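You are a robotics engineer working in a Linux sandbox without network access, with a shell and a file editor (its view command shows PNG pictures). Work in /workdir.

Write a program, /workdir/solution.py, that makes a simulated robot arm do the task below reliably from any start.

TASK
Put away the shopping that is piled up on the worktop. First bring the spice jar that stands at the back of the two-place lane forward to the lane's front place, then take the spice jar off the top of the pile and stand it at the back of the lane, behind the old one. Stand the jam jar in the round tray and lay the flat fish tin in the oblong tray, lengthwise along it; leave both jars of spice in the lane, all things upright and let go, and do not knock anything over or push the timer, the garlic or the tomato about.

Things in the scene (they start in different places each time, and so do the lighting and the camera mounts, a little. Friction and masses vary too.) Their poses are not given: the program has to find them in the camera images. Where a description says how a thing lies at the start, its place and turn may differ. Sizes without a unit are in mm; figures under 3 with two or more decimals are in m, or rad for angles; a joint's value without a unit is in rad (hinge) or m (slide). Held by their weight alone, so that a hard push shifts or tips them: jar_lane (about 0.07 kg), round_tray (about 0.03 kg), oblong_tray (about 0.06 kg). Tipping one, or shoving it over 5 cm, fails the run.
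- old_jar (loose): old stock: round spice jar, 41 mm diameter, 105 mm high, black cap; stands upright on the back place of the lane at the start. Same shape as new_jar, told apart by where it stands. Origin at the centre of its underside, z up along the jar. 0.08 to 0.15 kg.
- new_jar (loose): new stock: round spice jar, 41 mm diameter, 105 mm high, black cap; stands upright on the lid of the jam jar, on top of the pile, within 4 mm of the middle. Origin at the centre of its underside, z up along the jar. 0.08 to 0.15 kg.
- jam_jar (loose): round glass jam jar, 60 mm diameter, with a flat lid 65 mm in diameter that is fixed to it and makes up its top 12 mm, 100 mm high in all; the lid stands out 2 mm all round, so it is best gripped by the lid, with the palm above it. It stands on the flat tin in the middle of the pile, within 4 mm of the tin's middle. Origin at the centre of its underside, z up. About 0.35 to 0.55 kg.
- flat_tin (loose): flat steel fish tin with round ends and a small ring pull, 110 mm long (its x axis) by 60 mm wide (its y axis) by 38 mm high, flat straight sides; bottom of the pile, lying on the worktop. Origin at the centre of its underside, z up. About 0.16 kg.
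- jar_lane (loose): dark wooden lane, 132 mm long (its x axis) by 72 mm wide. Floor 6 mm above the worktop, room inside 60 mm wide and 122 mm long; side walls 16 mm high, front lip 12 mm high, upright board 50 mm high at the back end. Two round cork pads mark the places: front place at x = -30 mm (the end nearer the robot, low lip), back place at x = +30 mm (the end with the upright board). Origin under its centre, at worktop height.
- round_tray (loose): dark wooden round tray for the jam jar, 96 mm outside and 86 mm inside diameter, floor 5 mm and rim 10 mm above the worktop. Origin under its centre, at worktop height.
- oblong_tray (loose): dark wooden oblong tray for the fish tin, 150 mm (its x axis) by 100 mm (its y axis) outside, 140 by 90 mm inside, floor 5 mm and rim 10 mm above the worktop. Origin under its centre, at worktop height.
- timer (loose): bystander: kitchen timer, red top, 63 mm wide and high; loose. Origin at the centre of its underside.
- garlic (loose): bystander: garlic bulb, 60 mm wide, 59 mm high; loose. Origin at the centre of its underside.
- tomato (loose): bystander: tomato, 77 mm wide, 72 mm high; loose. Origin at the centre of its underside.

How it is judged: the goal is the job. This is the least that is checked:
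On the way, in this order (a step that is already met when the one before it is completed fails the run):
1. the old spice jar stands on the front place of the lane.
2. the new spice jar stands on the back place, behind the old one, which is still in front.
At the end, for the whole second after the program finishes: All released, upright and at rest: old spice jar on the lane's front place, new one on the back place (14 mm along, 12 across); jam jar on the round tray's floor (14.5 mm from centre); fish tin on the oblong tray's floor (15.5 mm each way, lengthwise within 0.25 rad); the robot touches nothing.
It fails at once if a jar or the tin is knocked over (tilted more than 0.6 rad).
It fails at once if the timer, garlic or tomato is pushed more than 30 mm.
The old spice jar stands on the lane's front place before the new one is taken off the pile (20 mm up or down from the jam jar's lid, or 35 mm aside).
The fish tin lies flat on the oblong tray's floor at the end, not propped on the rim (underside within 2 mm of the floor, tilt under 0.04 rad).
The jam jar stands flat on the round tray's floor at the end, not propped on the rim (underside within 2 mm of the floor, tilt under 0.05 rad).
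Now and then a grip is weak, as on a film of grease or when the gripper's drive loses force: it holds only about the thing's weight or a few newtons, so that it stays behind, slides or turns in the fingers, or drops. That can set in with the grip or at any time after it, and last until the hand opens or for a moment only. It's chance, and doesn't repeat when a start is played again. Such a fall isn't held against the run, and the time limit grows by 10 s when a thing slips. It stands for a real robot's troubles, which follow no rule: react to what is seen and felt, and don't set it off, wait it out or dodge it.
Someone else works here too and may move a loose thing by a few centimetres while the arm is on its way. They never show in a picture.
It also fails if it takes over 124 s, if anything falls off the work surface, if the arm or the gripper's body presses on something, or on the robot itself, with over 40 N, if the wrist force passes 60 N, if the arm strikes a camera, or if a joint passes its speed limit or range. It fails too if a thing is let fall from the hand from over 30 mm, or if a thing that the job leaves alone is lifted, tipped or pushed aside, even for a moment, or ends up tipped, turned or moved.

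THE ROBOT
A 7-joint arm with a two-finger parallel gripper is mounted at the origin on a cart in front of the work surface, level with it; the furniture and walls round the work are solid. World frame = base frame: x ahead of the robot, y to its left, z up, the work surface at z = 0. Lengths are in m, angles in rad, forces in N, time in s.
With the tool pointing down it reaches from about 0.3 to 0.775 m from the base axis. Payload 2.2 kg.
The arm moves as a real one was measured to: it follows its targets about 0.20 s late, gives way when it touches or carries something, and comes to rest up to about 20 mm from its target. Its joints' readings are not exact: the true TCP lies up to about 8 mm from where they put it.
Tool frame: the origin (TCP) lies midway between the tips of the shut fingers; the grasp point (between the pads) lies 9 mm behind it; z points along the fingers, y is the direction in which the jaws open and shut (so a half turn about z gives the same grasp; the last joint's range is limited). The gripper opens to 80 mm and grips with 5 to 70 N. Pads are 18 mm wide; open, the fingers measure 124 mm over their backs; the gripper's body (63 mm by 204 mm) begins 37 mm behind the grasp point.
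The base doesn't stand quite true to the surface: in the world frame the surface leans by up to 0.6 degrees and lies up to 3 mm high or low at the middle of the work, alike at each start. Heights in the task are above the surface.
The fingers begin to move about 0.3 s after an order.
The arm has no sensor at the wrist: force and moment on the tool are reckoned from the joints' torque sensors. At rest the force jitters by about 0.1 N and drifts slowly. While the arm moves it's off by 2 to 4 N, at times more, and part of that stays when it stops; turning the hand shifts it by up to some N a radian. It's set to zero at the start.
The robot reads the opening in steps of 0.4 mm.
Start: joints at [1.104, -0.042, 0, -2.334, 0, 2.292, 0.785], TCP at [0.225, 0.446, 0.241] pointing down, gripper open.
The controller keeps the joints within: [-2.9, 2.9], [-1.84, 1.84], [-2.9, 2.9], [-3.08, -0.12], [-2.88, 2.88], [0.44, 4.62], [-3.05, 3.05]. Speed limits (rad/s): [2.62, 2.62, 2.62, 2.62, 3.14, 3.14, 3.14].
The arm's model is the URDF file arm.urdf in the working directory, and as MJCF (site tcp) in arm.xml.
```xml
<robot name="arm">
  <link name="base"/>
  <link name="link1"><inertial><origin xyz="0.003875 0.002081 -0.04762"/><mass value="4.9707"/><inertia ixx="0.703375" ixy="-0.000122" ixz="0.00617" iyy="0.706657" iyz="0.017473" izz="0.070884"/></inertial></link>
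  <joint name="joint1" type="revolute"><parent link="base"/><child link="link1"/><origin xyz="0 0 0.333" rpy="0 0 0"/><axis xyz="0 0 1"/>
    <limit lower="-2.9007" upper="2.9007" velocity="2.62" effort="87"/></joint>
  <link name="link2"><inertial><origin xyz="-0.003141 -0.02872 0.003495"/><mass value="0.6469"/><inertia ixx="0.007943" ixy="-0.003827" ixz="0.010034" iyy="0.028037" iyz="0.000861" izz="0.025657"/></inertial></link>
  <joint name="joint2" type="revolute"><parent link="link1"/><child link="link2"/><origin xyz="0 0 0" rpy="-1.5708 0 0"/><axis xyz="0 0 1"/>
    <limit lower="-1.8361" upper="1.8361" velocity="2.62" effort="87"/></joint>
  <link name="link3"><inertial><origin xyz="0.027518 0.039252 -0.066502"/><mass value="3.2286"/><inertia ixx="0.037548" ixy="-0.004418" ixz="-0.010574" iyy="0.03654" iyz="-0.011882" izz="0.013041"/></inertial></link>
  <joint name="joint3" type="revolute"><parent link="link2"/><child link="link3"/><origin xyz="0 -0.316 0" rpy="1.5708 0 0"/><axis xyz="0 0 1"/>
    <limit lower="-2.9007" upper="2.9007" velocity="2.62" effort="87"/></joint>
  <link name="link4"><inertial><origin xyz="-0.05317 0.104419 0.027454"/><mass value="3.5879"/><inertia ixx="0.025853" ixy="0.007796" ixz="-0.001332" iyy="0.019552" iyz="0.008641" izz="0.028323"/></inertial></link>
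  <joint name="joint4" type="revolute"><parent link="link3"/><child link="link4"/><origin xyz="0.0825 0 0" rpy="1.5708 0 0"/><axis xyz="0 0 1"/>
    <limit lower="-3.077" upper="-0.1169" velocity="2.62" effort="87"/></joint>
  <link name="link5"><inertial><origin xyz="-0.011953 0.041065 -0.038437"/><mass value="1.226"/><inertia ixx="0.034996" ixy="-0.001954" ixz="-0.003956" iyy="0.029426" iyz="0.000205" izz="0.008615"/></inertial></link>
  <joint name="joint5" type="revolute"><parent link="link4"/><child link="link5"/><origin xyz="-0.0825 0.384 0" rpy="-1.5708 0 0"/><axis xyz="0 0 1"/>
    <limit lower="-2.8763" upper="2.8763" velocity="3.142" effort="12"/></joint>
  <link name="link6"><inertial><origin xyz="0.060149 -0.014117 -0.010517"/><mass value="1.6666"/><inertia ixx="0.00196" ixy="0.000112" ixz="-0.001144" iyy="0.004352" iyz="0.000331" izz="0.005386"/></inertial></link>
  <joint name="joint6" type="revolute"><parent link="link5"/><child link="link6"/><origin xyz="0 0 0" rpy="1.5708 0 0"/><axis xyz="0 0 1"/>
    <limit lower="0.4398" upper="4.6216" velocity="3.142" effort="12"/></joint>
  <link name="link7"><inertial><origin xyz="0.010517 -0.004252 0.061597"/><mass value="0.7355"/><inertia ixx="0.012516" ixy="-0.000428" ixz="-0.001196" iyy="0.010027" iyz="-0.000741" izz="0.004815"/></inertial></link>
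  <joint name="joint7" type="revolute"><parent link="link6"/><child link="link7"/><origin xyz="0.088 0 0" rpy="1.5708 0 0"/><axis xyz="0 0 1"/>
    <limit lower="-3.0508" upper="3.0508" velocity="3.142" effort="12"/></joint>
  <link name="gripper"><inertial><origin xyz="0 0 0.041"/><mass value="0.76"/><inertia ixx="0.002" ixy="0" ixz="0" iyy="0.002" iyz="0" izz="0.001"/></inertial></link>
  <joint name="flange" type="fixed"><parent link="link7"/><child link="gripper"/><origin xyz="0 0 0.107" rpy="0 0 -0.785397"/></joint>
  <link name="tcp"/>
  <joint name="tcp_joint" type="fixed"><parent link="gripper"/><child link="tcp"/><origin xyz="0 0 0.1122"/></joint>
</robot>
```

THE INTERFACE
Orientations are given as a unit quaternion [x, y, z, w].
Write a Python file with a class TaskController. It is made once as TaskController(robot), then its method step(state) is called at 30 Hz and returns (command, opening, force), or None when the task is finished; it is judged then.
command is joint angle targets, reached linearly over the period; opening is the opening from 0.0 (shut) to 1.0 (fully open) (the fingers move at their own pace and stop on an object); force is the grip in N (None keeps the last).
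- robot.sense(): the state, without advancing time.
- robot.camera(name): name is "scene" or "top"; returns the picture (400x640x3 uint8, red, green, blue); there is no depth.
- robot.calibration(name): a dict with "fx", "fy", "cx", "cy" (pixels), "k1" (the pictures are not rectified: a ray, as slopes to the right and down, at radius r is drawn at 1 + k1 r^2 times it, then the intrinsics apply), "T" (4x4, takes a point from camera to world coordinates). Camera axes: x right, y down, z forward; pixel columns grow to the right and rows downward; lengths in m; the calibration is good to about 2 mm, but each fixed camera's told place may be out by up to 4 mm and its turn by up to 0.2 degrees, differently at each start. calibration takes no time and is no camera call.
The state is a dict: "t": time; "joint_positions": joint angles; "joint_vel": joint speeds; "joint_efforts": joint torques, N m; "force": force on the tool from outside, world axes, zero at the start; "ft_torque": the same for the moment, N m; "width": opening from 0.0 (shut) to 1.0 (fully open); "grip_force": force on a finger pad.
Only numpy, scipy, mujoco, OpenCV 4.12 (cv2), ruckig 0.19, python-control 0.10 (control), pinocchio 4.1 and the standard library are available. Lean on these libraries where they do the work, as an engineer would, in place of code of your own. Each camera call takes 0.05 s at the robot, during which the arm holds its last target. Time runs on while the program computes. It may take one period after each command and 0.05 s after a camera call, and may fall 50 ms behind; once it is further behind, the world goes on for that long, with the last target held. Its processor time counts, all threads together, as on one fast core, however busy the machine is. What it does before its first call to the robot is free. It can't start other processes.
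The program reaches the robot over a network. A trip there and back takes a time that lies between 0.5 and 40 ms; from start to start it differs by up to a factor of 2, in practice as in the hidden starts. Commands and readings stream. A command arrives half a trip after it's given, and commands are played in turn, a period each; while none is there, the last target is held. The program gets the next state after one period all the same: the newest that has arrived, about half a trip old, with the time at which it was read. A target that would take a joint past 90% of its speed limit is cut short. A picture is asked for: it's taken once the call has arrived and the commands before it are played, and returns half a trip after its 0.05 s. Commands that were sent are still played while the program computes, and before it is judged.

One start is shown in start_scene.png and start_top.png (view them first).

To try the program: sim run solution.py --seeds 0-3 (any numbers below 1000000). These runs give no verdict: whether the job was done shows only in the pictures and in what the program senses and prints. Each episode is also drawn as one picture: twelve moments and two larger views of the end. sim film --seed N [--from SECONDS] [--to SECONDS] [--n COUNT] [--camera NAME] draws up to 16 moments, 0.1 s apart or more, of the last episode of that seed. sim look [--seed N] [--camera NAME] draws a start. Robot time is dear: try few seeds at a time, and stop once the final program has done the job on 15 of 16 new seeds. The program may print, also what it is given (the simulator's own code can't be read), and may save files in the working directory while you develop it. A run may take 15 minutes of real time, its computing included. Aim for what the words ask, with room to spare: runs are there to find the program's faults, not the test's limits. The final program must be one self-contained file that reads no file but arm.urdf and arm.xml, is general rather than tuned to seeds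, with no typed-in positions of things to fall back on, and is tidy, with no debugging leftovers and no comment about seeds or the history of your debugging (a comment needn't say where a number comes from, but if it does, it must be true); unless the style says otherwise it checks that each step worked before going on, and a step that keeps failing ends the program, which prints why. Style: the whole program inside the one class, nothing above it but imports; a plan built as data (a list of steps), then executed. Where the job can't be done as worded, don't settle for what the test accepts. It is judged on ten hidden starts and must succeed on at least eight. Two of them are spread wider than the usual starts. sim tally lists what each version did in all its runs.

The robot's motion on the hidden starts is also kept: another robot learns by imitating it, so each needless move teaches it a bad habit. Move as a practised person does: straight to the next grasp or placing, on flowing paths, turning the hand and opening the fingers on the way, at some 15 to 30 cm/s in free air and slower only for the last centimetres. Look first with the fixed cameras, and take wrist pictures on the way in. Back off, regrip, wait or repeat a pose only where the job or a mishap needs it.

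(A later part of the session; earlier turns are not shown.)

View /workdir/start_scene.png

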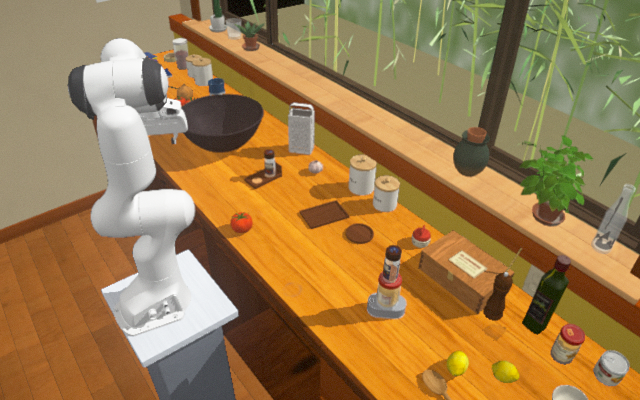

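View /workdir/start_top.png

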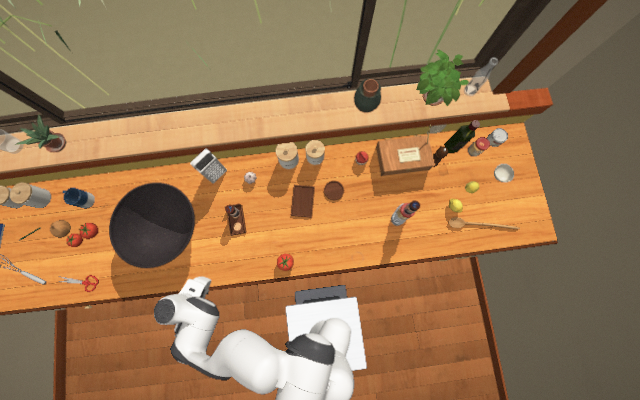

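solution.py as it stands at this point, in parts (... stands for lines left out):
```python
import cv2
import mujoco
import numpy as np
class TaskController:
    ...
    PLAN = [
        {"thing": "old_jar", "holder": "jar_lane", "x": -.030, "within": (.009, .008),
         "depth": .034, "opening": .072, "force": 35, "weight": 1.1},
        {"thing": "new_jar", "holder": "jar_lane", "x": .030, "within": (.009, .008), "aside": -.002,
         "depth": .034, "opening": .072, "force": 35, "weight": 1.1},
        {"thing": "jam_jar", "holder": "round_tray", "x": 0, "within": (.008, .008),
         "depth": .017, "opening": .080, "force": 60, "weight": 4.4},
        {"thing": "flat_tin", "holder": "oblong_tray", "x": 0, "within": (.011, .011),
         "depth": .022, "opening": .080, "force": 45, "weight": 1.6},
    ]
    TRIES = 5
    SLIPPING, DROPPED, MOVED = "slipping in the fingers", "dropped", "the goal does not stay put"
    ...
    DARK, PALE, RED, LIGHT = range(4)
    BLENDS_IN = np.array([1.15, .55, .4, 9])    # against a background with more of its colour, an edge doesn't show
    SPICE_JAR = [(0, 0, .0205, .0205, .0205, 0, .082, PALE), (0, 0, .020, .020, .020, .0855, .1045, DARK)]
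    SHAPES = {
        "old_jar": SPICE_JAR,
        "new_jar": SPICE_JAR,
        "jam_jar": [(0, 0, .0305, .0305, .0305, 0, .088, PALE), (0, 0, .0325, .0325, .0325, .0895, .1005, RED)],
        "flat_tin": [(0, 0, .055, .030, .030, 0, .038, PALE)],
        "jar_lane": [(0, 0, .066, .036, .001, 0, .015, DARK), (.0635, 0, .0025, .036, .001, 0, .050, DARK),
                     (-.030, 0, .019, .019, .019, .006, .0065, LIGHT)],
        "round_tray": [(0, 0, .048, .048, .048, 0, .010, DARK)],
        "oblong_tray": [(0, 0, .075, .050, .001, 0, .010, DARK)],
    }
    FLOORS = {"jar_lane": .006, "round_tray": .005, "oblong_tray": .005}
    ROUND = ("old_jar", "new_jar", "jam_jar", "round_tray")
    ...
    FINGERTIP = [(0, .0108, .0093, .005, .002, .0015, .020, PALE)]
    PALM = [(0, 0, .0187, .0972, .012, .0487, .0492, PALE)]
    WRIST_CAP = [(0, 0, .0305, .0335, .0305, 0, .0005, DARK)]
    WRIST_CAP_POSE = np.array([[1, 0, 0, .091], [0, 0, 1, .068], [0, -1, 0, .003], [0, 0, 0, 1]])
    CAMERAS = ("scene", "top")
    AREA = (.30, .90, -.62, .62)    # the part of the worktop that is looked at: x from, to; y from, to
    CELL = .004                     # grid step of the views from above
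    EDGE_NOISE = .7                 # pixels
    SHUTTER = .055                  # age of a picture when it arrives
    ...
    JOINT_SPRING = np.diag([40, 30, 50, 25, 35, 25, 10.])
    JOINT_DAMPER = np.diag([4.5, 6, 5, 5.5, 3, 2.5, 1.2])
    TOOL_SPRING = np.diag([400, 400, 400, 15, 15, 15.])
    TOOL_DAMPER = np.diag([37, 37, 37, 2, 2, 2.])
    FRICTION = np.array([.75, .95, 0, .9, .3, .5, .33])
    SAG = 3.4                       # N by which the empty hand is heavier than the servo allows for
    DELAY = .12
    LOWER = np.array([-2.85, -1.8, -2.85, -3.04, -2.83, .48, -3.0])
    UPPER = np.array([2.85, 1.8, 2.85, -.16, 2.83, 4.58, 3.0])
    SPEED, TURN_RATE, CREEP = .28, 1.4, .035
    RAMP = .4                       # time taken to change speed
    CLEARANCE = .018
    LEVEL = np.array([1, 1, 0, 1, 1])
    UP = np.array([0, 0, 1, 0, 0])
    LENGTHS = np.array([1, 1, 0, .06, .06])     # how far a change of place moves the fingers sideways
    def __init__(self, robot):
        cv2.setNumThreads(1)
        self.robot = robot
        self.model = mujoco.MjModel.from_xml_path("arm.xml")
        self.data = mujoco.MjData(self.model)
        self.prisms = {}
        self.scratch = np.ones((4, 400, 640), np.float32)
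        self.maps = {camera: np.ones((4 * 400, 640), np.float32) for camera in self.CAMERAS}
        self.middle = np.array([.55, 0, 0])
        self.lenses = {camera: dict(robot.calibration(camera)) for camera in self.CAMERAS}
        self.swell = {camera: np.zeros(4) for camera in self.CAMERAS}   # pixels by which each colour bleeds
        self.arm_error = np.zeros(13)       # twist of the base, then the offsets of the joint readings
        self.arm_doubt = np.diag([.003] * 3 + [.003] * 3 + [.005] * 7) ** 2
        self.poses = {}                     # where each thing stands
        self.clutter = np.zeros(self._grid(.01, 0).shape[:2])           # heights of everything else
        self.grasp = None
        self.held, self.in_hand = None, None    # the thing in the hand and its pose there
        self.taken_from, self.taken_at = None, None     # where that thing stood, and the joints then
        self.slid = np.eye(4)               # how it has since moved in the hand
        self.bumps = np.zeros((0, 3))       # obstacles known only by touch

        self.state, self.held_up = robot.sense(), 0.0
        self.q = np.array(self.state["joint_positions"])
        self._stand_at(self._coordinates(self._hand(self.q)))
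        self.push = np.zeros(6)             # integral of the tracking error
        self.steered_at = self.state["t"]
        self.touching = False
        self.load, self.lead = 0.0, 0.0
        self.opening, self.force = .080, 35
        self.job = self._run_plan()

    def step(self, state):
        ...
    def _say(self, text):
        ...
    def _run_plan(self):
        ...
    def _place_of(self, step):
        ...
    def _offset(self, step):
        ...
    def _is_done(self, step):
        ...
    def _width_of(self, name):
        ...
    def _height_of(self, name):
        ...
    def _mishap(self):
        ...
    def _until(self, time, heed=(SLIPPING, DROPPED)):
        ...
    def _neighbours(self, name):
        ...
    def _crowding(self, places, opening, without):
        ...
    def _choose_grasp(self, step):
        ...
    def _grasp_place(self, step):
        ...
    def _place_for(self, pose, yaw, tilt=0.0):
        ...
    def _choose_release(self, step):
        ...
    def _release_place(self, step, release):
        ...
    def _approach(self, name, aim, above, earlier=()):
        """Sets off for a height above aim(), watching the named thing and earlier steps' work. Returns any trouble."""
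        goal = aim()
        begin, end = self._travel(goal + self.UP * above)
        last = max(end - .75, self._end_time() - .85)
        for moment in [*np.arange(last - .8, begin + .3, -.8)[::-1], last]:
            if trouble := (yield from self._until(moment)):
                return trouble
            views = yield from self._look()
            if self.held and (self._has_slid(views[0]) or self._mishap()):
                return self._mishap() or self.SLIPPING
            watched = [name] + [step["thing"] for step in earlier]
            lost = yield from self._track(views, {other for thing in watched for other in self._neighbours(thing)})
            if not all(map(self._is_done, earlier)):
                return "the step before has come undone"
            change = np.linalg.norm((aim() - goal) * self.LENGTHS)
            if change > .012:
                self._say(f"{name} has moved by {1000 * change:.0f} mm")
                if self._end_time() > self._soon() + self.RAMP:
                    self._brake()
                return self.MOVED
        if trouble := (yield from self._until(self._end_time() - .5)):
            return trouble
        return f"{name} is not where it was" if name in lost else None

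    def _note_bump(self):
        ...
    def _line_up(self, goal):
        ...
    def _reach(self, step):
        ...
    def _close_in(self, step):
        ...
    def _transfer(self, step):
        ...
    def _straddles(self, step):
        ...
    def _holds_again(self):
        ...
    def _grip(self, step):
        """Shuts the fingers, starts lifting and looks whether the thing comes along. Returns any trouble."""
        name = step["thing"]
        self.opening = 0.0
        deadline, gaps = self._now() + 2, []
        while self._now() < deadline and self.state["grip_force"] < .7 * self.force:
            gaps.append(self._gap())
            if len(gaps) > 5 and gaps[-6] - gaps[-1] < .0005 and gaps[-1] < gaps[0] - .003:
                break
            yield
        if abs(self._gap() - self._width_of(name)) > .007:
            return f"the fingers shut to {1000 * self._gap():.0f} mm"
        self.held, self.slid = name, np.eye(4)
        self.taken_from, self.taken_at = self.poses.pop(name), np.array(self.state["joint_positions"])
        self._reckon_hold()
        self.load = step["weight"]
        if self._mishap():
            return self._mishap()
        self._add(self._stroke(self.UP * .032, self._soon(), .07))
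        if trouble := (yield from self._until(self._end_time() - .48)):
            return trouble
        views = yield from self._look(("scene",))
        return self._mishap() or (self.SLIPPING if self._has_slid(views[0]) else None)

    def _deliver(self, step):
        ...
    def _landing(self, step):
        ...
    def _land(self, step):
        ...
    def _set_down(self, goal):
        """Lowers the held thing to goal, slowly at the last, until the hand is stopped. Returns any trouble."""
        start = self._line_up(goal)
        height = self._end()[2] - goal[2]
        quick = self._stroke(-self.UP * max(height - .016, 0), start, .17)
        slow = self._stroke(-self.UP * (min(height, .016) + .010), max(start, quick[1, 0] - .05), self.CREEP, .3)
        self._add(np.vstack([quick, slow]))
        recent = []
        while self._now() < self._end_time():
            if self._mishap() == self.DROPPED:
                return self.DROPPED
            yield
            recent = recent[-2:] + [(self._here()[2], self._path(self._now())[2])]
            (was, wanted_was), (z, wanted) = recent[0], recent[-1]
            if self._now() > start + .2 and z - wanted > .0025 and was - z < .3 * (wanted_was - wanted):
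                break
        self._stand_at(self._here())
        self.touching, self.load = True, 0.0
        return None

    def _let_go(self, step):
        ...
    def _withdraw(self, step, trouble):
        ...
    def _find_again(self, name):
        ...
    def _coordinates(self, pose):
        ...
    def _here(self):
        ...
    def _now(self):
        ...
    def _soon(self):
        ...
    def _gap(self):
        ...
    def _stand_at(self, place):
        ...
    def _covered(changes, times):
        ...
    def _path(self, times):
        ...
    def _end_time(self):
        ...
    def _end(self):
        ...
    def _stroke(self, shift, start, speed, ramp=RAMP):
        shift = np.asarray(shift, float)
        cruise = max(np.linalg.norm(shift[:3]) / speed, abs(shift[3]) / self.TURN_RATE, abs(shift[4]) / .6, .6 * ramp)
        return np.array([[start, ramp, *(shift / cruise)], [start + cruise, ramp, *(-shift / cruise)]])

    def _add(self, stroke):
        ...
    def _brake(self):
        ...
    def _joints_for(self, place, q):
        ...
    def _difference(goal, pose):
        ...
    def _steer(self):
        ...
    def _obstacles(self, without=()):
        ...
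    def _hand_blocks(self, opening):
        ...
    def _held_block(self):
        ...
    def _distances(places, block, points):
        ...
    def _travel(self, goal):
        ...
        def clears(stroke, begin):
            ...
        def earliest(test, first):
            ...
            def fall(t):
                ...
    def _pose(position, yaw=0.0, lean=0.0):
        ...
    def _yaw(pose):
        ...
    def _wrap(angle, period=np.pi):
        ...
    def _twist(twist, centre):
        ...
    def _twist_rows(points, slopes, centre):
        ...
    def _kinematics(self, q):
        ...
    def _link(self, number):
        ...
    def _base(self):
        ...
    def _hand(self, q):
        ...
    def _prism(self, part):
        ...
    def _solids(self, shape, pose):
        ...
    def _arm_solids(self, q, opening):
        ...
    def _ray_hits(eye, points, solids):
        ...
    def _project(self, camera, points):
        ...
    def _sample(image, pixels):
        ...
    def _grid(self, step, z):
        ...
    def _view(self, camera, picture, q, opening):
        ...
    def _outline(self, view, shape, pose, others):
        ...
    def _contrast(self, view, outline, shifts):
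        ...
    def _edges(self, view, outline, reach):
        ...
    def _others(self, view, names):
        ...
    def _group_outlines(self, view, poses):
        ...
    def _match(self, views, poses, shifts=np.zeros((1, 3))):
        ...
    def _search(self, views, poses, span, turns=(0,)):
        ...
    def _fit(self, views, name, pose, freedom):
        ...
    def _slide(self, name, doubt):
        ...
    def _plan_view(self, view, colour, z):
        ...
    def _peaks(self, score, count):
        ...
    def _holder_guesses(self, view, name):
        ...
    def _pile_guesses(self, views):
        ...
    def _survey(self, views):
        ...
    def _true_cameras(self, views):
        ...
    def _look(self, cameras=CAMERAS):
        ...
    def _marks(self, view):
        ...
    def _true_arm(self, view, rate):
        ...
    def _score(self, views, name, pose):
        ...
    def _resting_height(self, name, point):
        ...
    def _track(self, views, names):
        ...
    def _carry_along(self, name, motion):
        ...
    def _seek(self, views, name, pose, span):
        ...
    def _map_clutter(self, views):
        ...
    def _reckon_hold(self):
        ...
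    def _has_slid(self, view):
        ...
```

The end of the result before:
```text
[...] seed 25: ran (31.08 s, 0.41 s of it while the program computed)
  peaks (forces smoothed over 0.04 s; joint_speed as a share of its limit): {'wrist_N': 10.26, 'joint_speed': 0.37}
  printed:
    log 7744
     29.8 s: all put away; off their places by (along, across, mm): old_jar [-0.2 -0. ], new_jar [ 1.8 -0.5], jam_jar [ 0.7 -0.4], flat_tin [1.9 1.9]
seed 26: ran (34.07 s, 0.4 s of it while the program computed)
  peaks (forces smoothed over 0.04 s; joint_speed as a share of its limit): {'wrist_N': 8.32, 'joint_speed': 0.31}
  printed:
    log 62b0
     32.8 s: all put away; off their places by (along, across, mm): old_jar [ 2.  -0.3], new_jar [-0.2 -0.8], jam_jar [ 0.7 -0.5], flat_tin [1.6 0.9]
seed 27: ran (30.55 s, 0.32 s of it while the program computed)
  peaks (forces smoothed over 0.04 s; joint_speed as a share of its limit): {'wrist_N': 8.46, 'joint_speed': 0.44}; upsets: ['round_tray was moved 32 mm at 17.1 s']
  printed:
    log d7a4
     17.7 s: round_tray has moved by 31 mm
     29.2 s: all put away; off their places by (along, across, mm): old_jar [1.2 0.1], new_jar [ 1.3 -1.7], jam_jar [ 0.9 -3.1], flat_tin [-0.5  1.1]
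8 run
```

```bash
cd /workdir; python dev/an.py a50d n 3 10;python dev/an.py a50d p 2 12; cp data/z.png data/z1.png; python dev/an.py 5570 npi | grep -E "grasp|release|hangs"; sim tally | tail -5
```

View /workdir/data/z1.png

View /workdir/data/z.png

View /workdir/data/y.png

```text
3.16 score jar_lane 0.91 174 [663.2  33.6   0. ] -0.29
3.19 score old_jar 0.78 88 [696.6  25.6   6. ] -0.30
5.37 hangs [-0.7  0.4  1.7] -0.001
5.37 hold old_jar False [  0.5   0.  -70.2] 0.000
5.37 release (0, 0, 0, 0)
5.65 hangs [0.3 0.7 1.9] -0.029
5.65 hold old_jar False [  0.7   0.  -69.9] 0.000
5.65 score jar_lane 0.91 125 [663.6  34.4   0. ] -0.29
6.57 hangs [-0.9  0.5  1.9] -0.001
6.57 hold old_jar False [  0.4   0.  -69.8] 0.000
6.57 score jar_lane 0.89 108 [663.9  34.4   0. ] -0.29
6.60 release (0, 0, 0, 0)
6.90 hangs [-1.1  0.6  1.5] -0.001
6.90 hold old_jar False [  0.1   0.  -69.6] 0.000
6.90 score jar_lane 0.90 110 [663.9  34.2   0. ] -0.29
8.67 score flat_tin 0.89 91 [461.2 378.    0. ] 0.56
8.70 score jar_lane 0.91 85 [663.8  34.6   0. ] -0.28
8.73 score oblong_tray 0.91 160 [517.8 235.2   0. ] 0.13
8.77 score round_tray 0.92 152 [ 526.1 -401.7    0. ] 0.00
8.80 score old_jar 0.84 35 [634.5  44.4   6. ] -0.29
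8.83 score jam_jar 0.59 46 [463.4 377.8  38. ] 0.00
8.90 score jam_jar 0.60 46 [463.5 377.7  38. ] 0.00
8.90 score new_jar 0.76 42 [465.5 376.8 138. ] 0.00
8.97 grasp {'yaw': -0.284, 'release yaw': -0.284, 'shift': 0.0, 'depth': 0.034, 'lean': 0.0}
0.81 grasp {'yaw': -0.265, 'release yaw': -0.265, 'shift': 0.0, 'depth': 0.034, 'lean': 0.0}
5.61 hangs [0.2 0.9 2.9] -0.022
5.61 release (0, 0, 0, 0)
5.88 hangs [0.1 1.  2.2] -0.025
7.97 grasp {'yaw': -0.266, 'release yaw': -0.266, 'shift': 0.0, 'depth': 0.034, 'lean': 0.0}
11.44 hangs [-0.  -0.  -1.2] 0.007
11.44 release (-0.002, 0, 0, 0)
12.74 hangs [0.7 0.6 1.1] -0.021
15.11 grasp {'yaw': -0.268, 'release yaw': -0.268, 'shift': 0.0, 'depth': 0.017, 'lean': 0.0}
18.44 hangs [-0.4 -0.2 -0.7] 0.009
18.44 release (0, 0, 0, 0)
19.38 hangs [0.5 0.1 0.8] -0.005
20.18 hangs [-0.6  0.4  0.1] -0.003
22.27 grasp {'yaw': 1.119, 'release yaw': -0.109, 'shift': -0.007, 'depth': 0.022, 'lean': 0.0}
25.88 hangs [ 0.1  0.1 -0.3] -0.003
25.88 release (0, -0.007, 0, 0.36)
26.77 hangs [-1.   0.4 -1.3] 0.012
29.64 grasp {'yaw': -0.123, 'release yaw': -0.105, 'shift': -0.007, 'depth': 0.018, 'lean': 0.28}
32.21 release (0, -0.007, 0, 0.36)
32.61 hangs [-0.2  0.4  3.9] 0.011
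35.71 grasp {'yaw': -0.109, 'release yaw': -0.101, 'shift': -0.014, 'depth': 0.018, 'lean': 0.28}
38.01 hangs [ 0.8 -0.4 -2.8] -0.013
38.01 release (0, -0.007, 0, 0.12)
38.27 hangs [ 1.5 -0.6 -2.8] -0.011
version 5, dev/logged.py: 4 runs, on seeds 0-3; peak wrist force 9 N, highest fall 0 mm, largest shift of a thing to be left alone 0 mm
version 6, dev/logged.py: 4 runs, on seeds 2-5; peak wrist force 19 N, highest fall 0 mm, largest shift of a thing to be left alone 0 mm
version 7, dev/logged.py: 4 runs, on seeds 4-7; peak wrist force 11 N, highest fall 4 mm, largest shift of a thing to be left alone 0 mm
version 8, dev/logged.py: 8 runs, on seeds 20-27; peak wrist force 10 N, highest fall 2 mm, largest shift of a thing to be left alone 0 mm
The program as it stands hasn't run.
```

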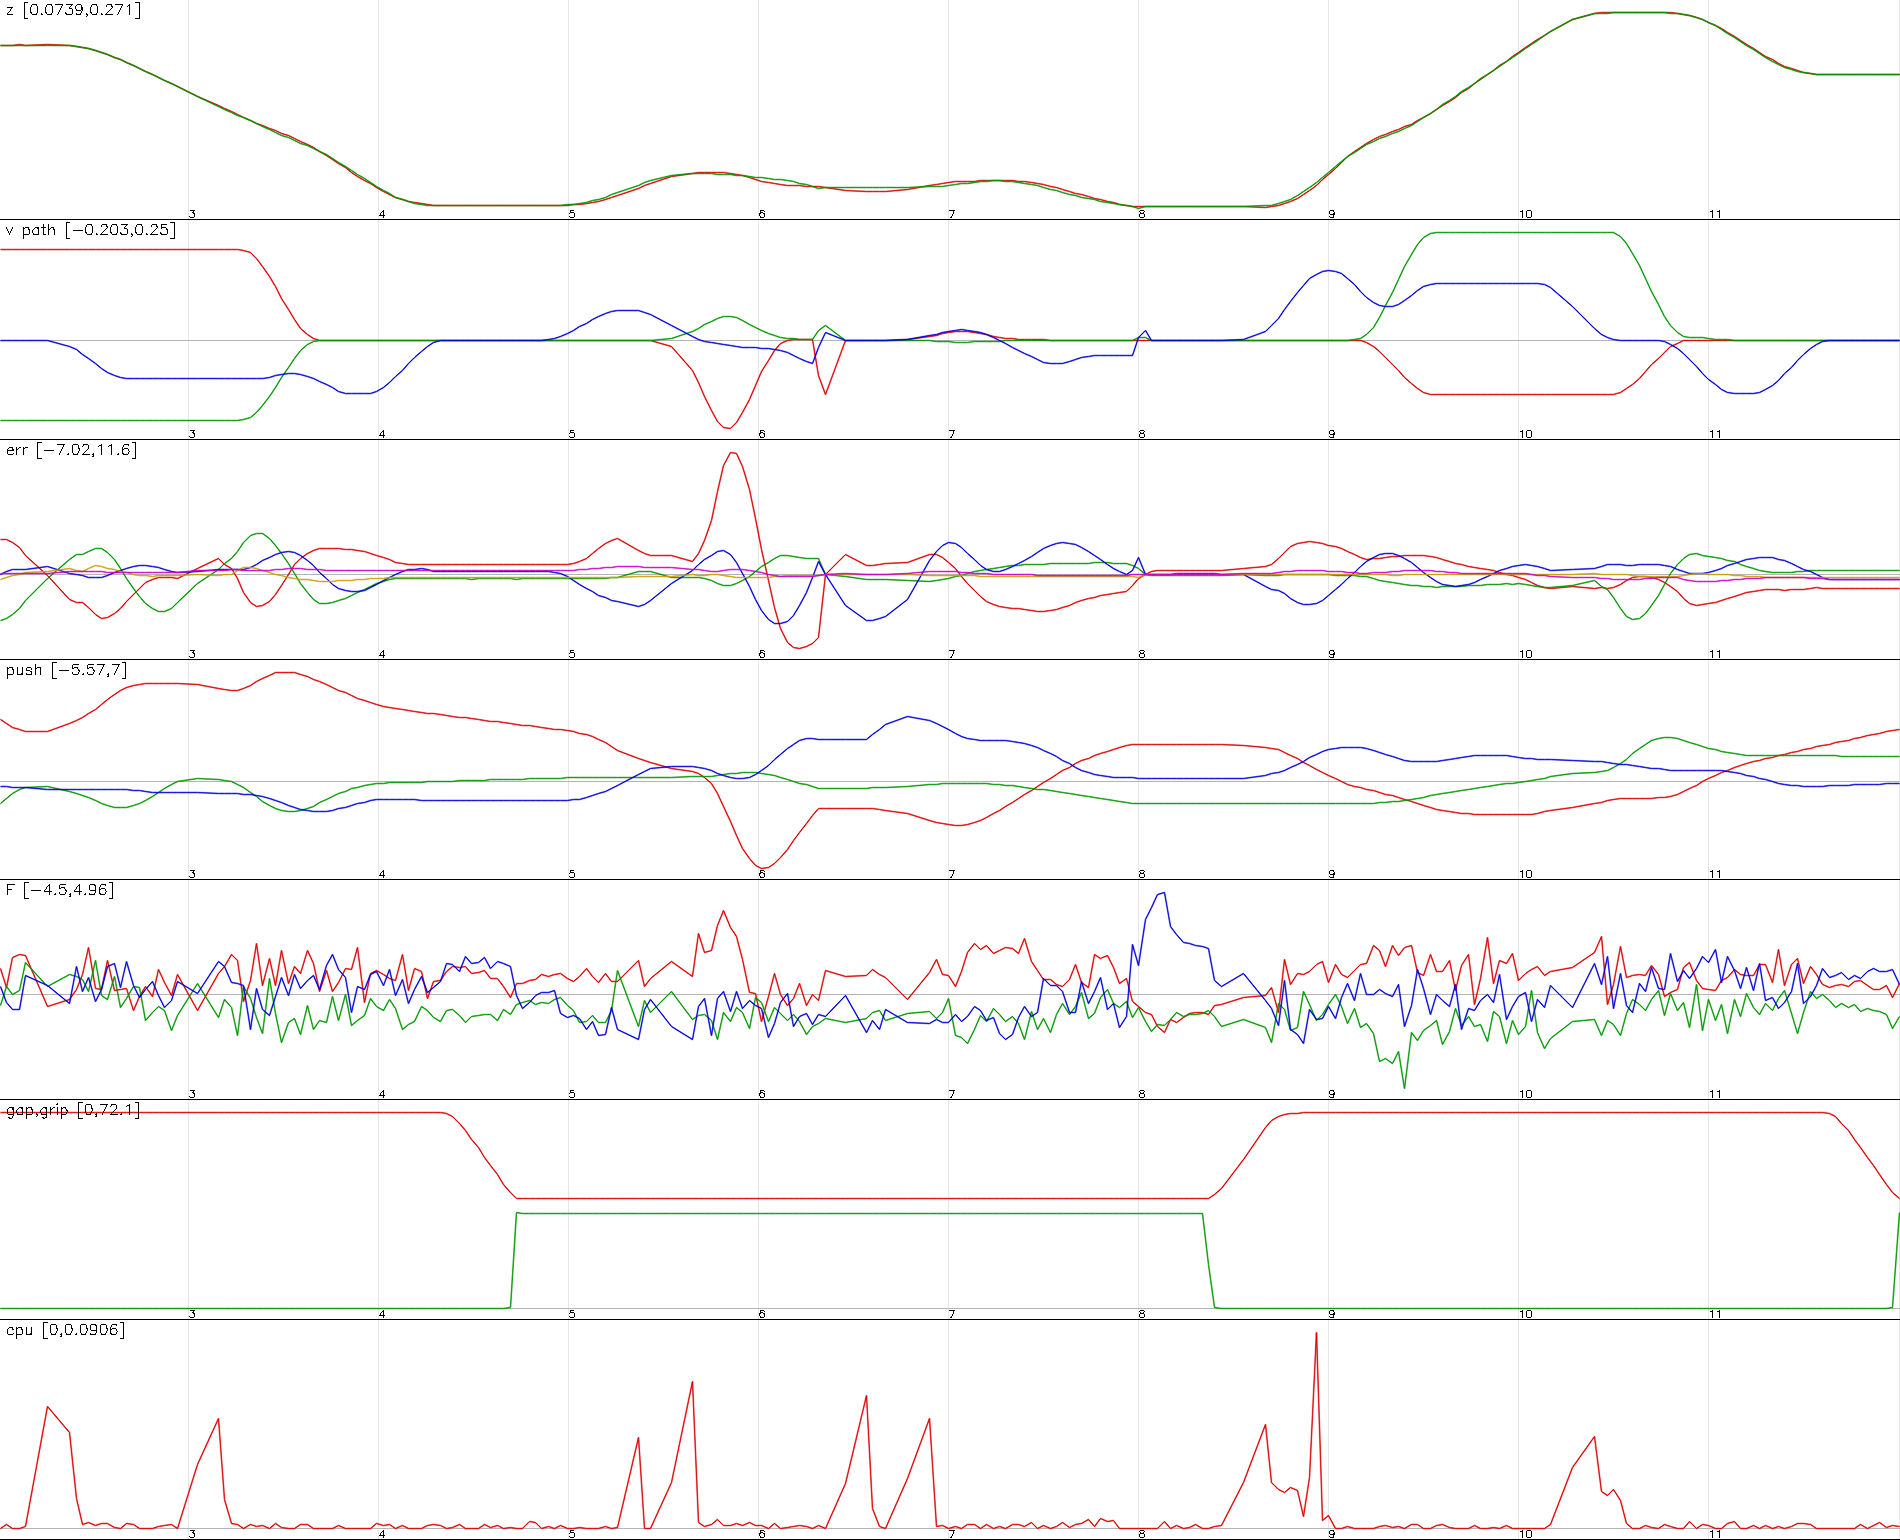

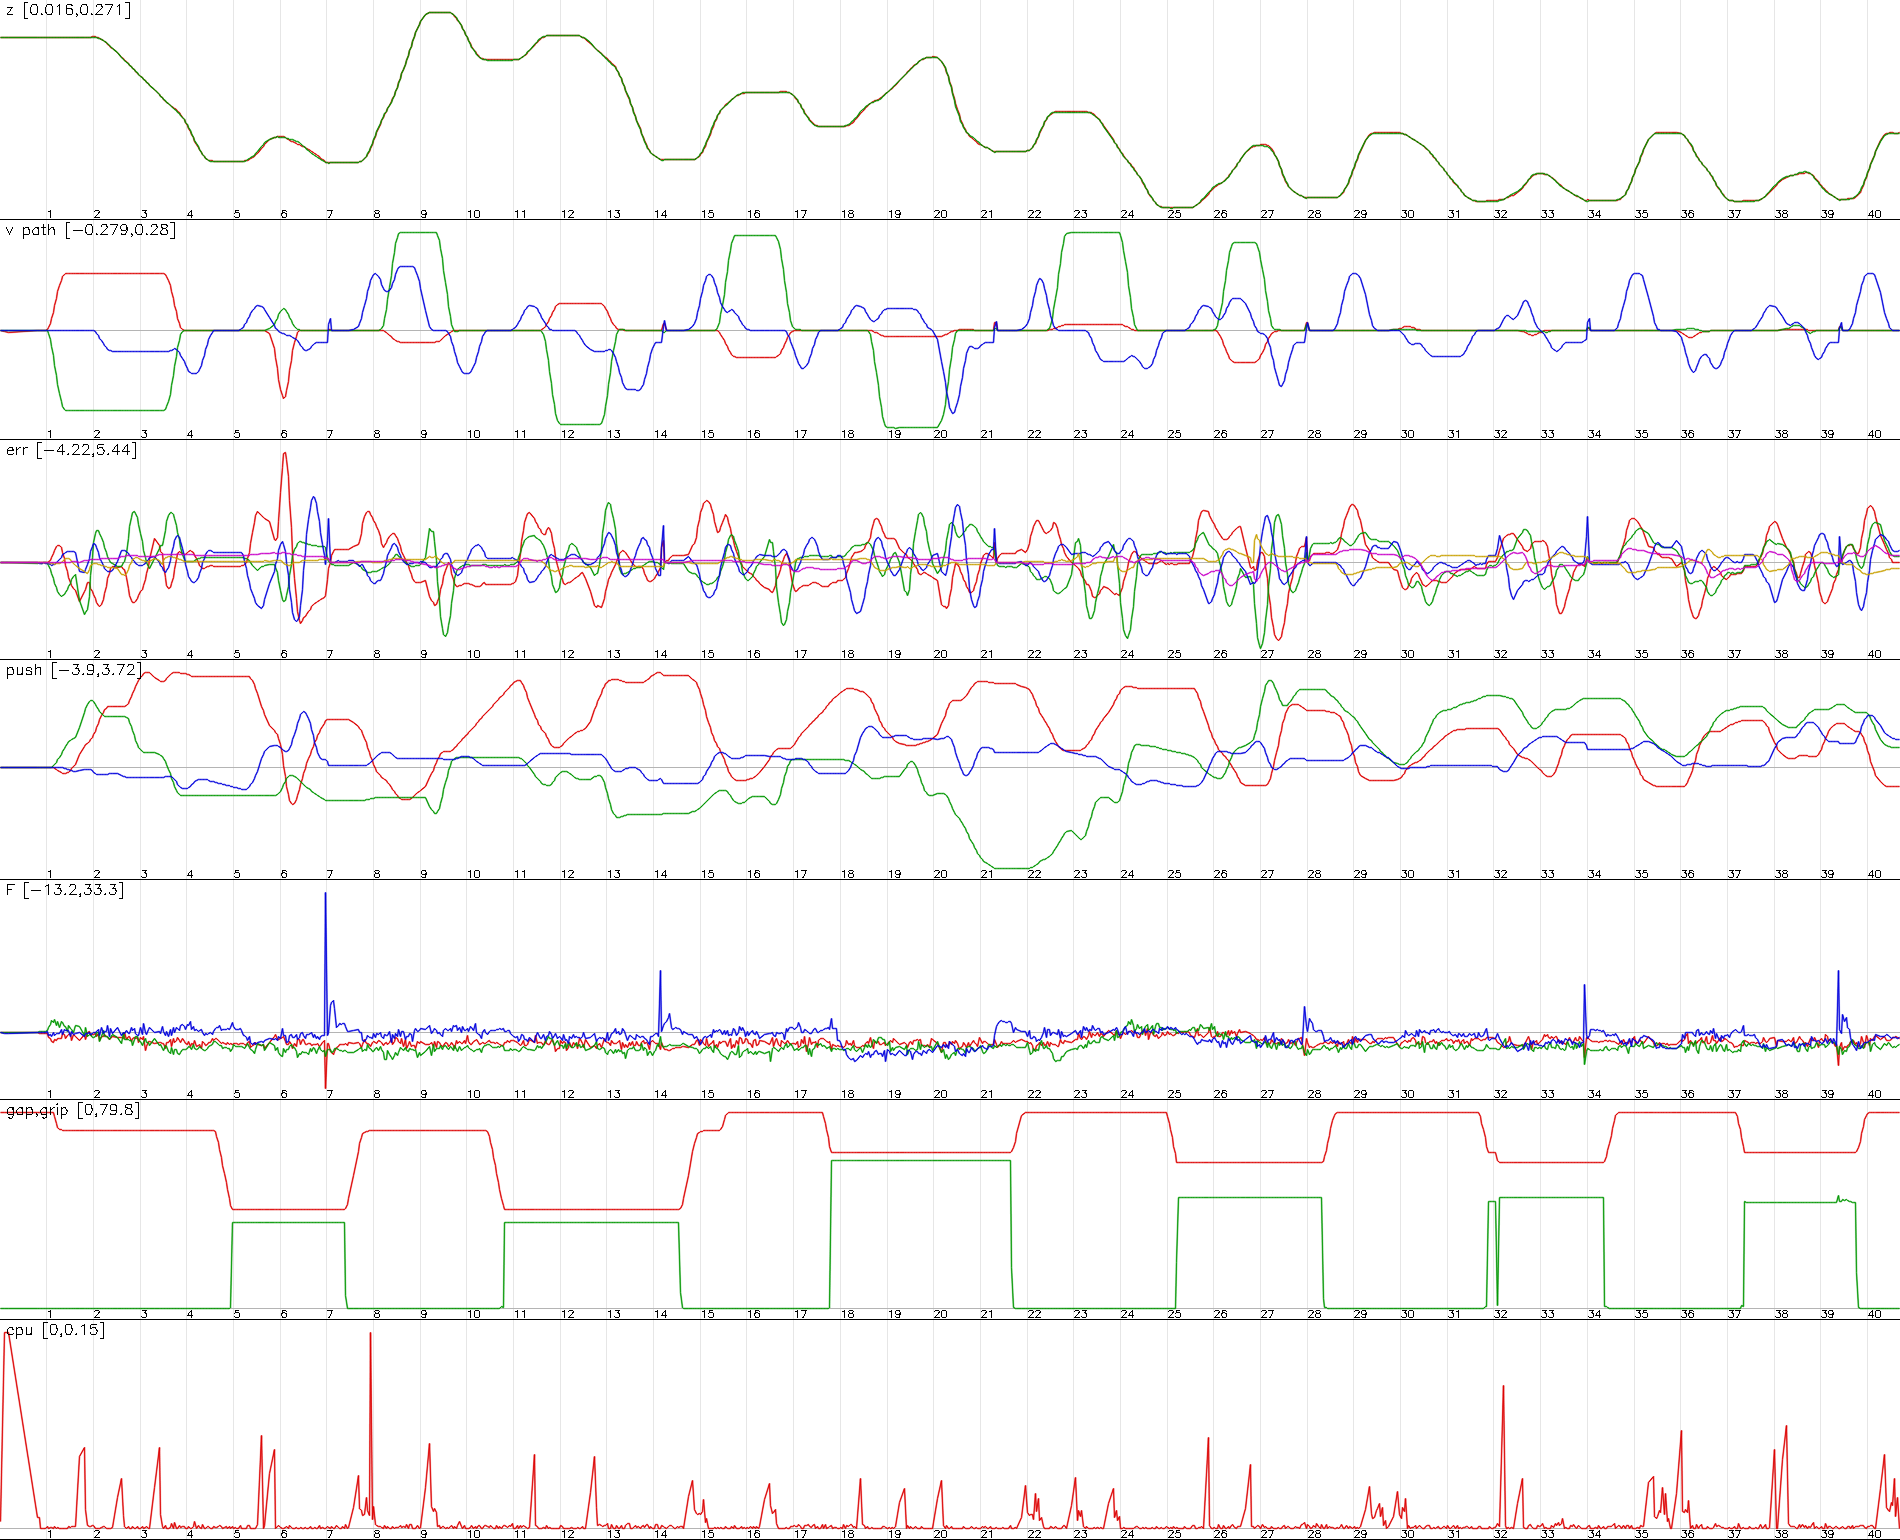

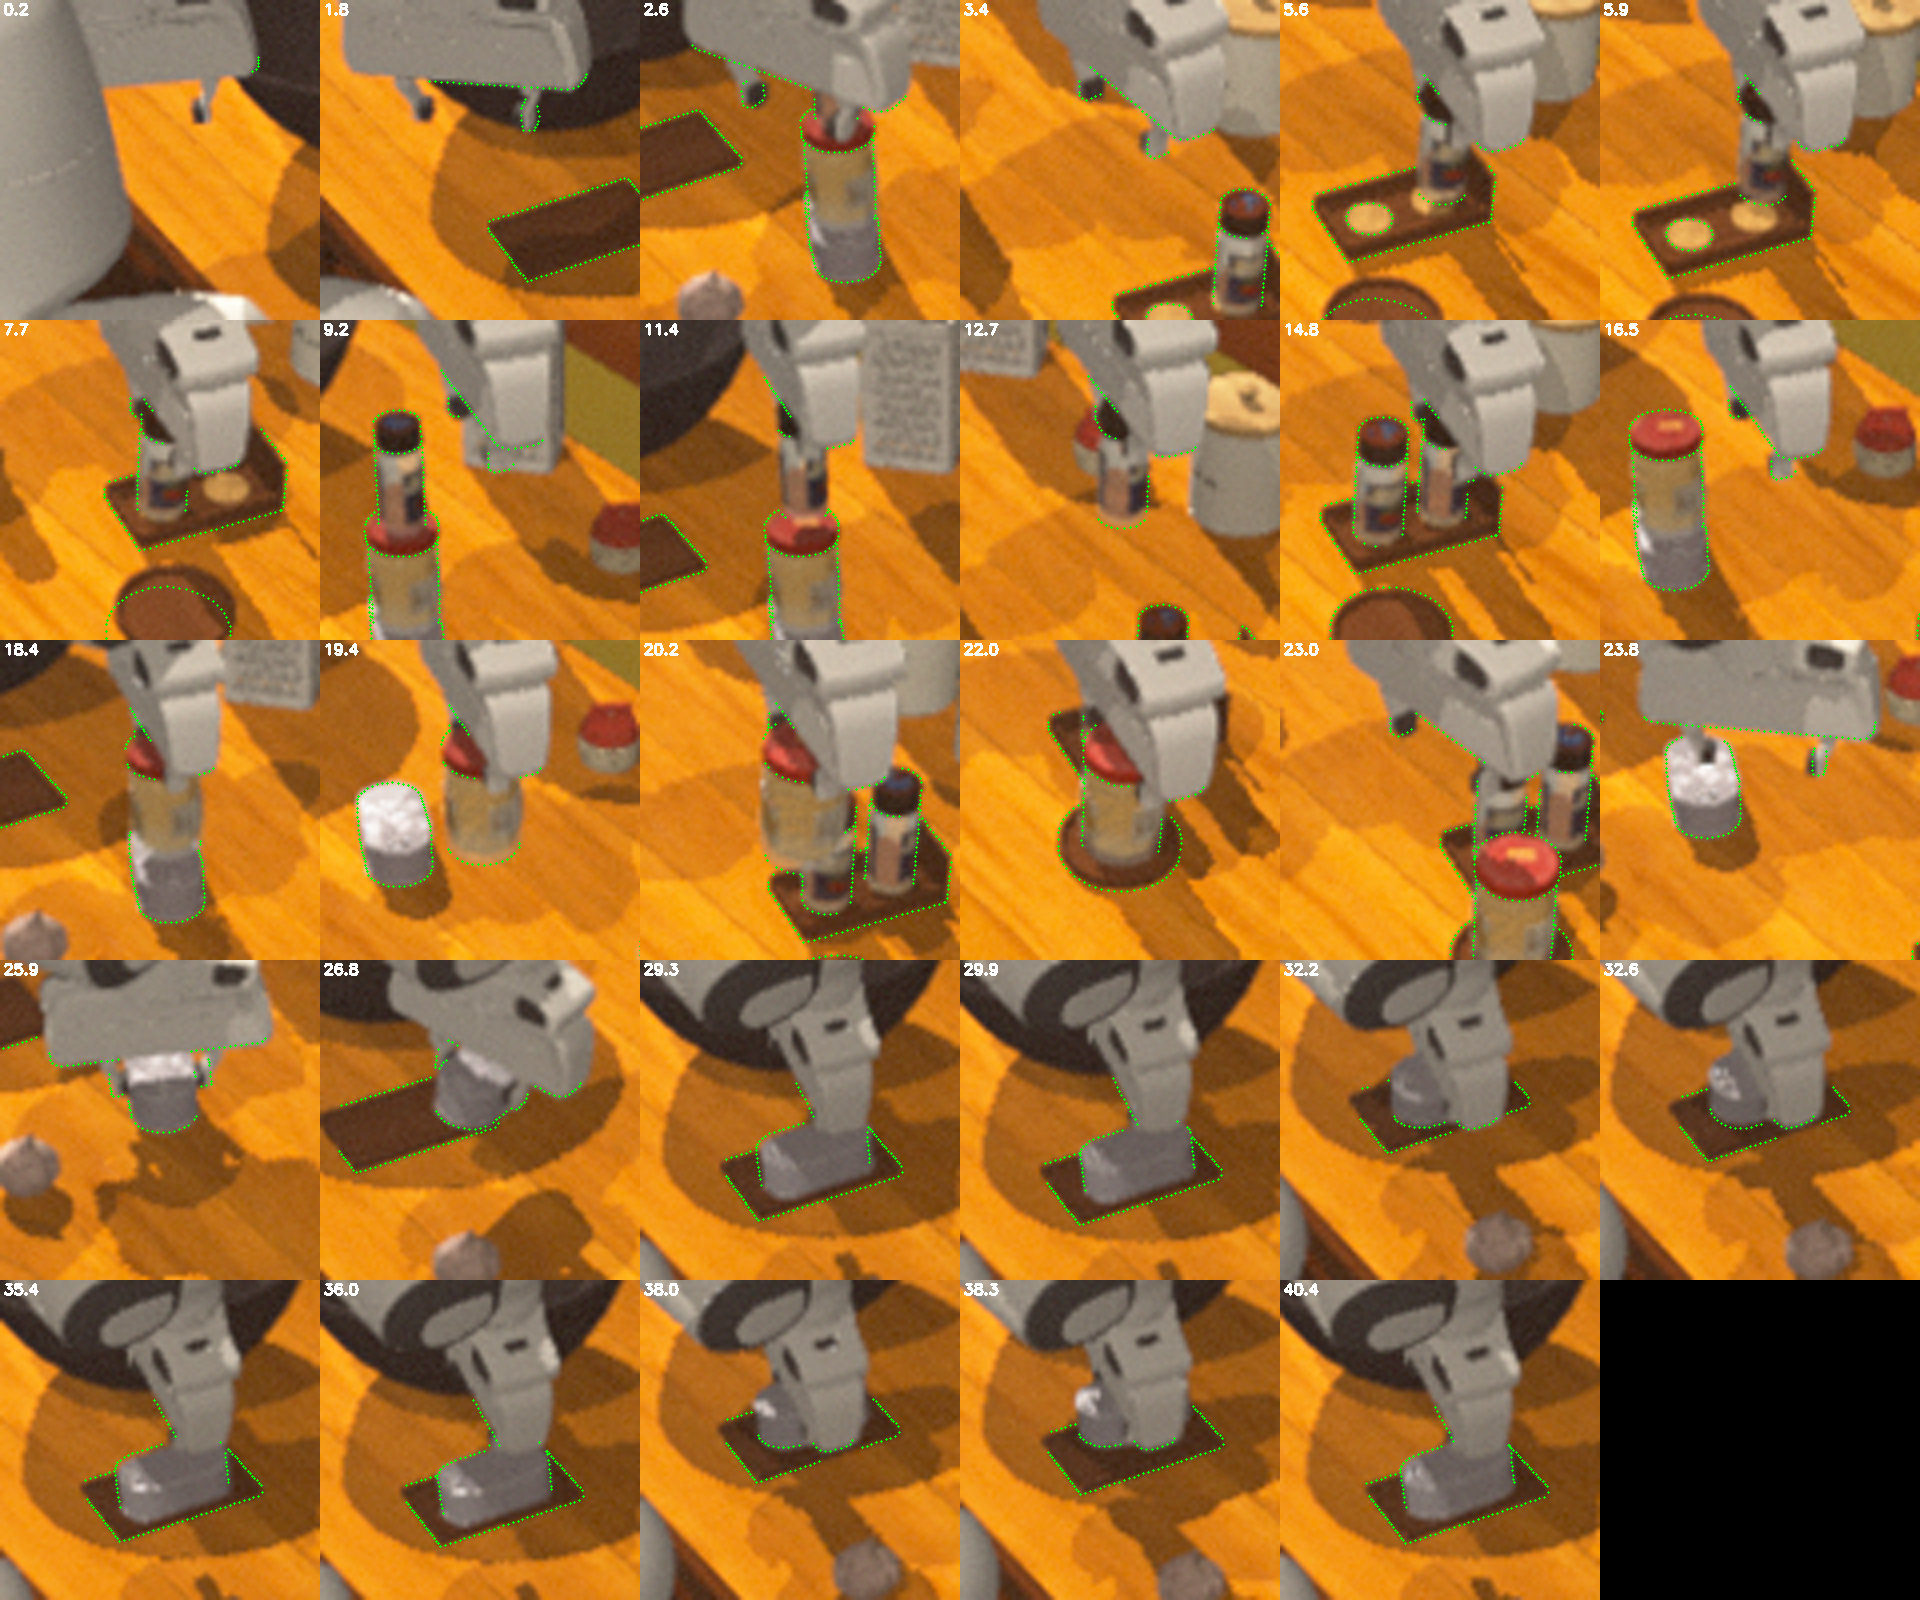

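```bash
cd /workdir; python dev/an.py 5570 n 26 41 | grep -E "flat_tin|oblong"; python - <<'E'
exec(open('dev/ed.py').read())
sub(J,'''        for moment in [*np.arange(last - .8, begin + .3, -.8)[::-1], last]:
''','''        moments = [*np.arange(last - .8, begin + .3, -.8)[::-1], last]
        if self.held and np.linalg.norm((goal - self._here())[:2]) < .08:
            moments = []    # a short hop goes by the look that came just before it
        lost = []
        for moment in moments:
''')
sub(J,'''        return self._mishap() or (self.SLIPPING if self._has_slid(views[0]) else None)
''','''        if self._mishap() or self._has_slid(views[0]):
            return self._mishap() or self.SLIPPING
        if np.linalg.norm((self._place_of(step) - self.taken_from)[:2, 3]) < .1:
            yield from self._track(views, self._neighbours(step["holder"]))
        return None
''')
sub(J,'''            if self._now() > start + .2 and z - wanted > .0025 and was - z < .3 * (wanted_was - wanted):
''','''            behind = z - wanted > (.0025 if z - goal[2] < .007 else .007)
            if self._now() > start + .2 and behind and was - z < .3 * (wanted_was - wanted):
''')
sub(M,"abs(shift[4]) / .6, .6 * ramp)","abs(shift[4]) / .6, .8 * ramp)")
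sub(H,'''        cv2.setNumThreads(1)
''','''        cv2.setNumThreads(1)
        for _ in range(2):
            np.ones(3_000_000)      # touches working memory now, so that its first use doesn't hold up a move
''')
E
```

```text
26.77 hold flat_tin False [  7.4   0.  -15.5] 0.000
26.77 score oblong_tray 0.83 76 [452.6 433.2   0. ] -0.12
29.38 score oblong_tray 0.78 73 [452.1 434.1   0. ] -0.11
29.44 score flat_tin 0.81 32 [455.  420.7   5. ] -0.12
29.94 score oblong_tray 0.80 72 [451.9 434.3   0. ] -0.10
30.01 score flat_tin 0.83 33 [454.9 420.2   5. ] -0.13
32.21 hold flat_tin False [  6.9   0.  -18.9] 0.000
32.61 hold flat_tin False [  7.    0.  -18.5] 0.000
32.61 score oblong_tray 0.80 53 [451.8 433.    0. ] -0.11
35.44 score oblong_tray 0.79 72 [451.9 431.4   0. ] -0.10
35.51 score flat_tin 0.82 32 [450.9 418.5   5. ] -0.11
36.01 score oblong_tray 0.79 74 [451.9 431.4   0. ] -0.10
36.08 score flat_tin 0.82 33 [450.  417.3   5. ] -0.13
38.01 hold flat_tin False [ 14.   -5.3 -18.3] 0.000
38.27 hold flat_tin False [ 14.2  -5.2 -18.1] 0.000
38.27 score oblong_tray 0.81 77 [452.  429.7   0. ] -0.10
40.41 score oblong_tray 0.78 76 [451.8 429.3   0. ] -0.10
40.48 score flat_tin 0.82 31 [452.  420.7   5. ] -0.11
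```

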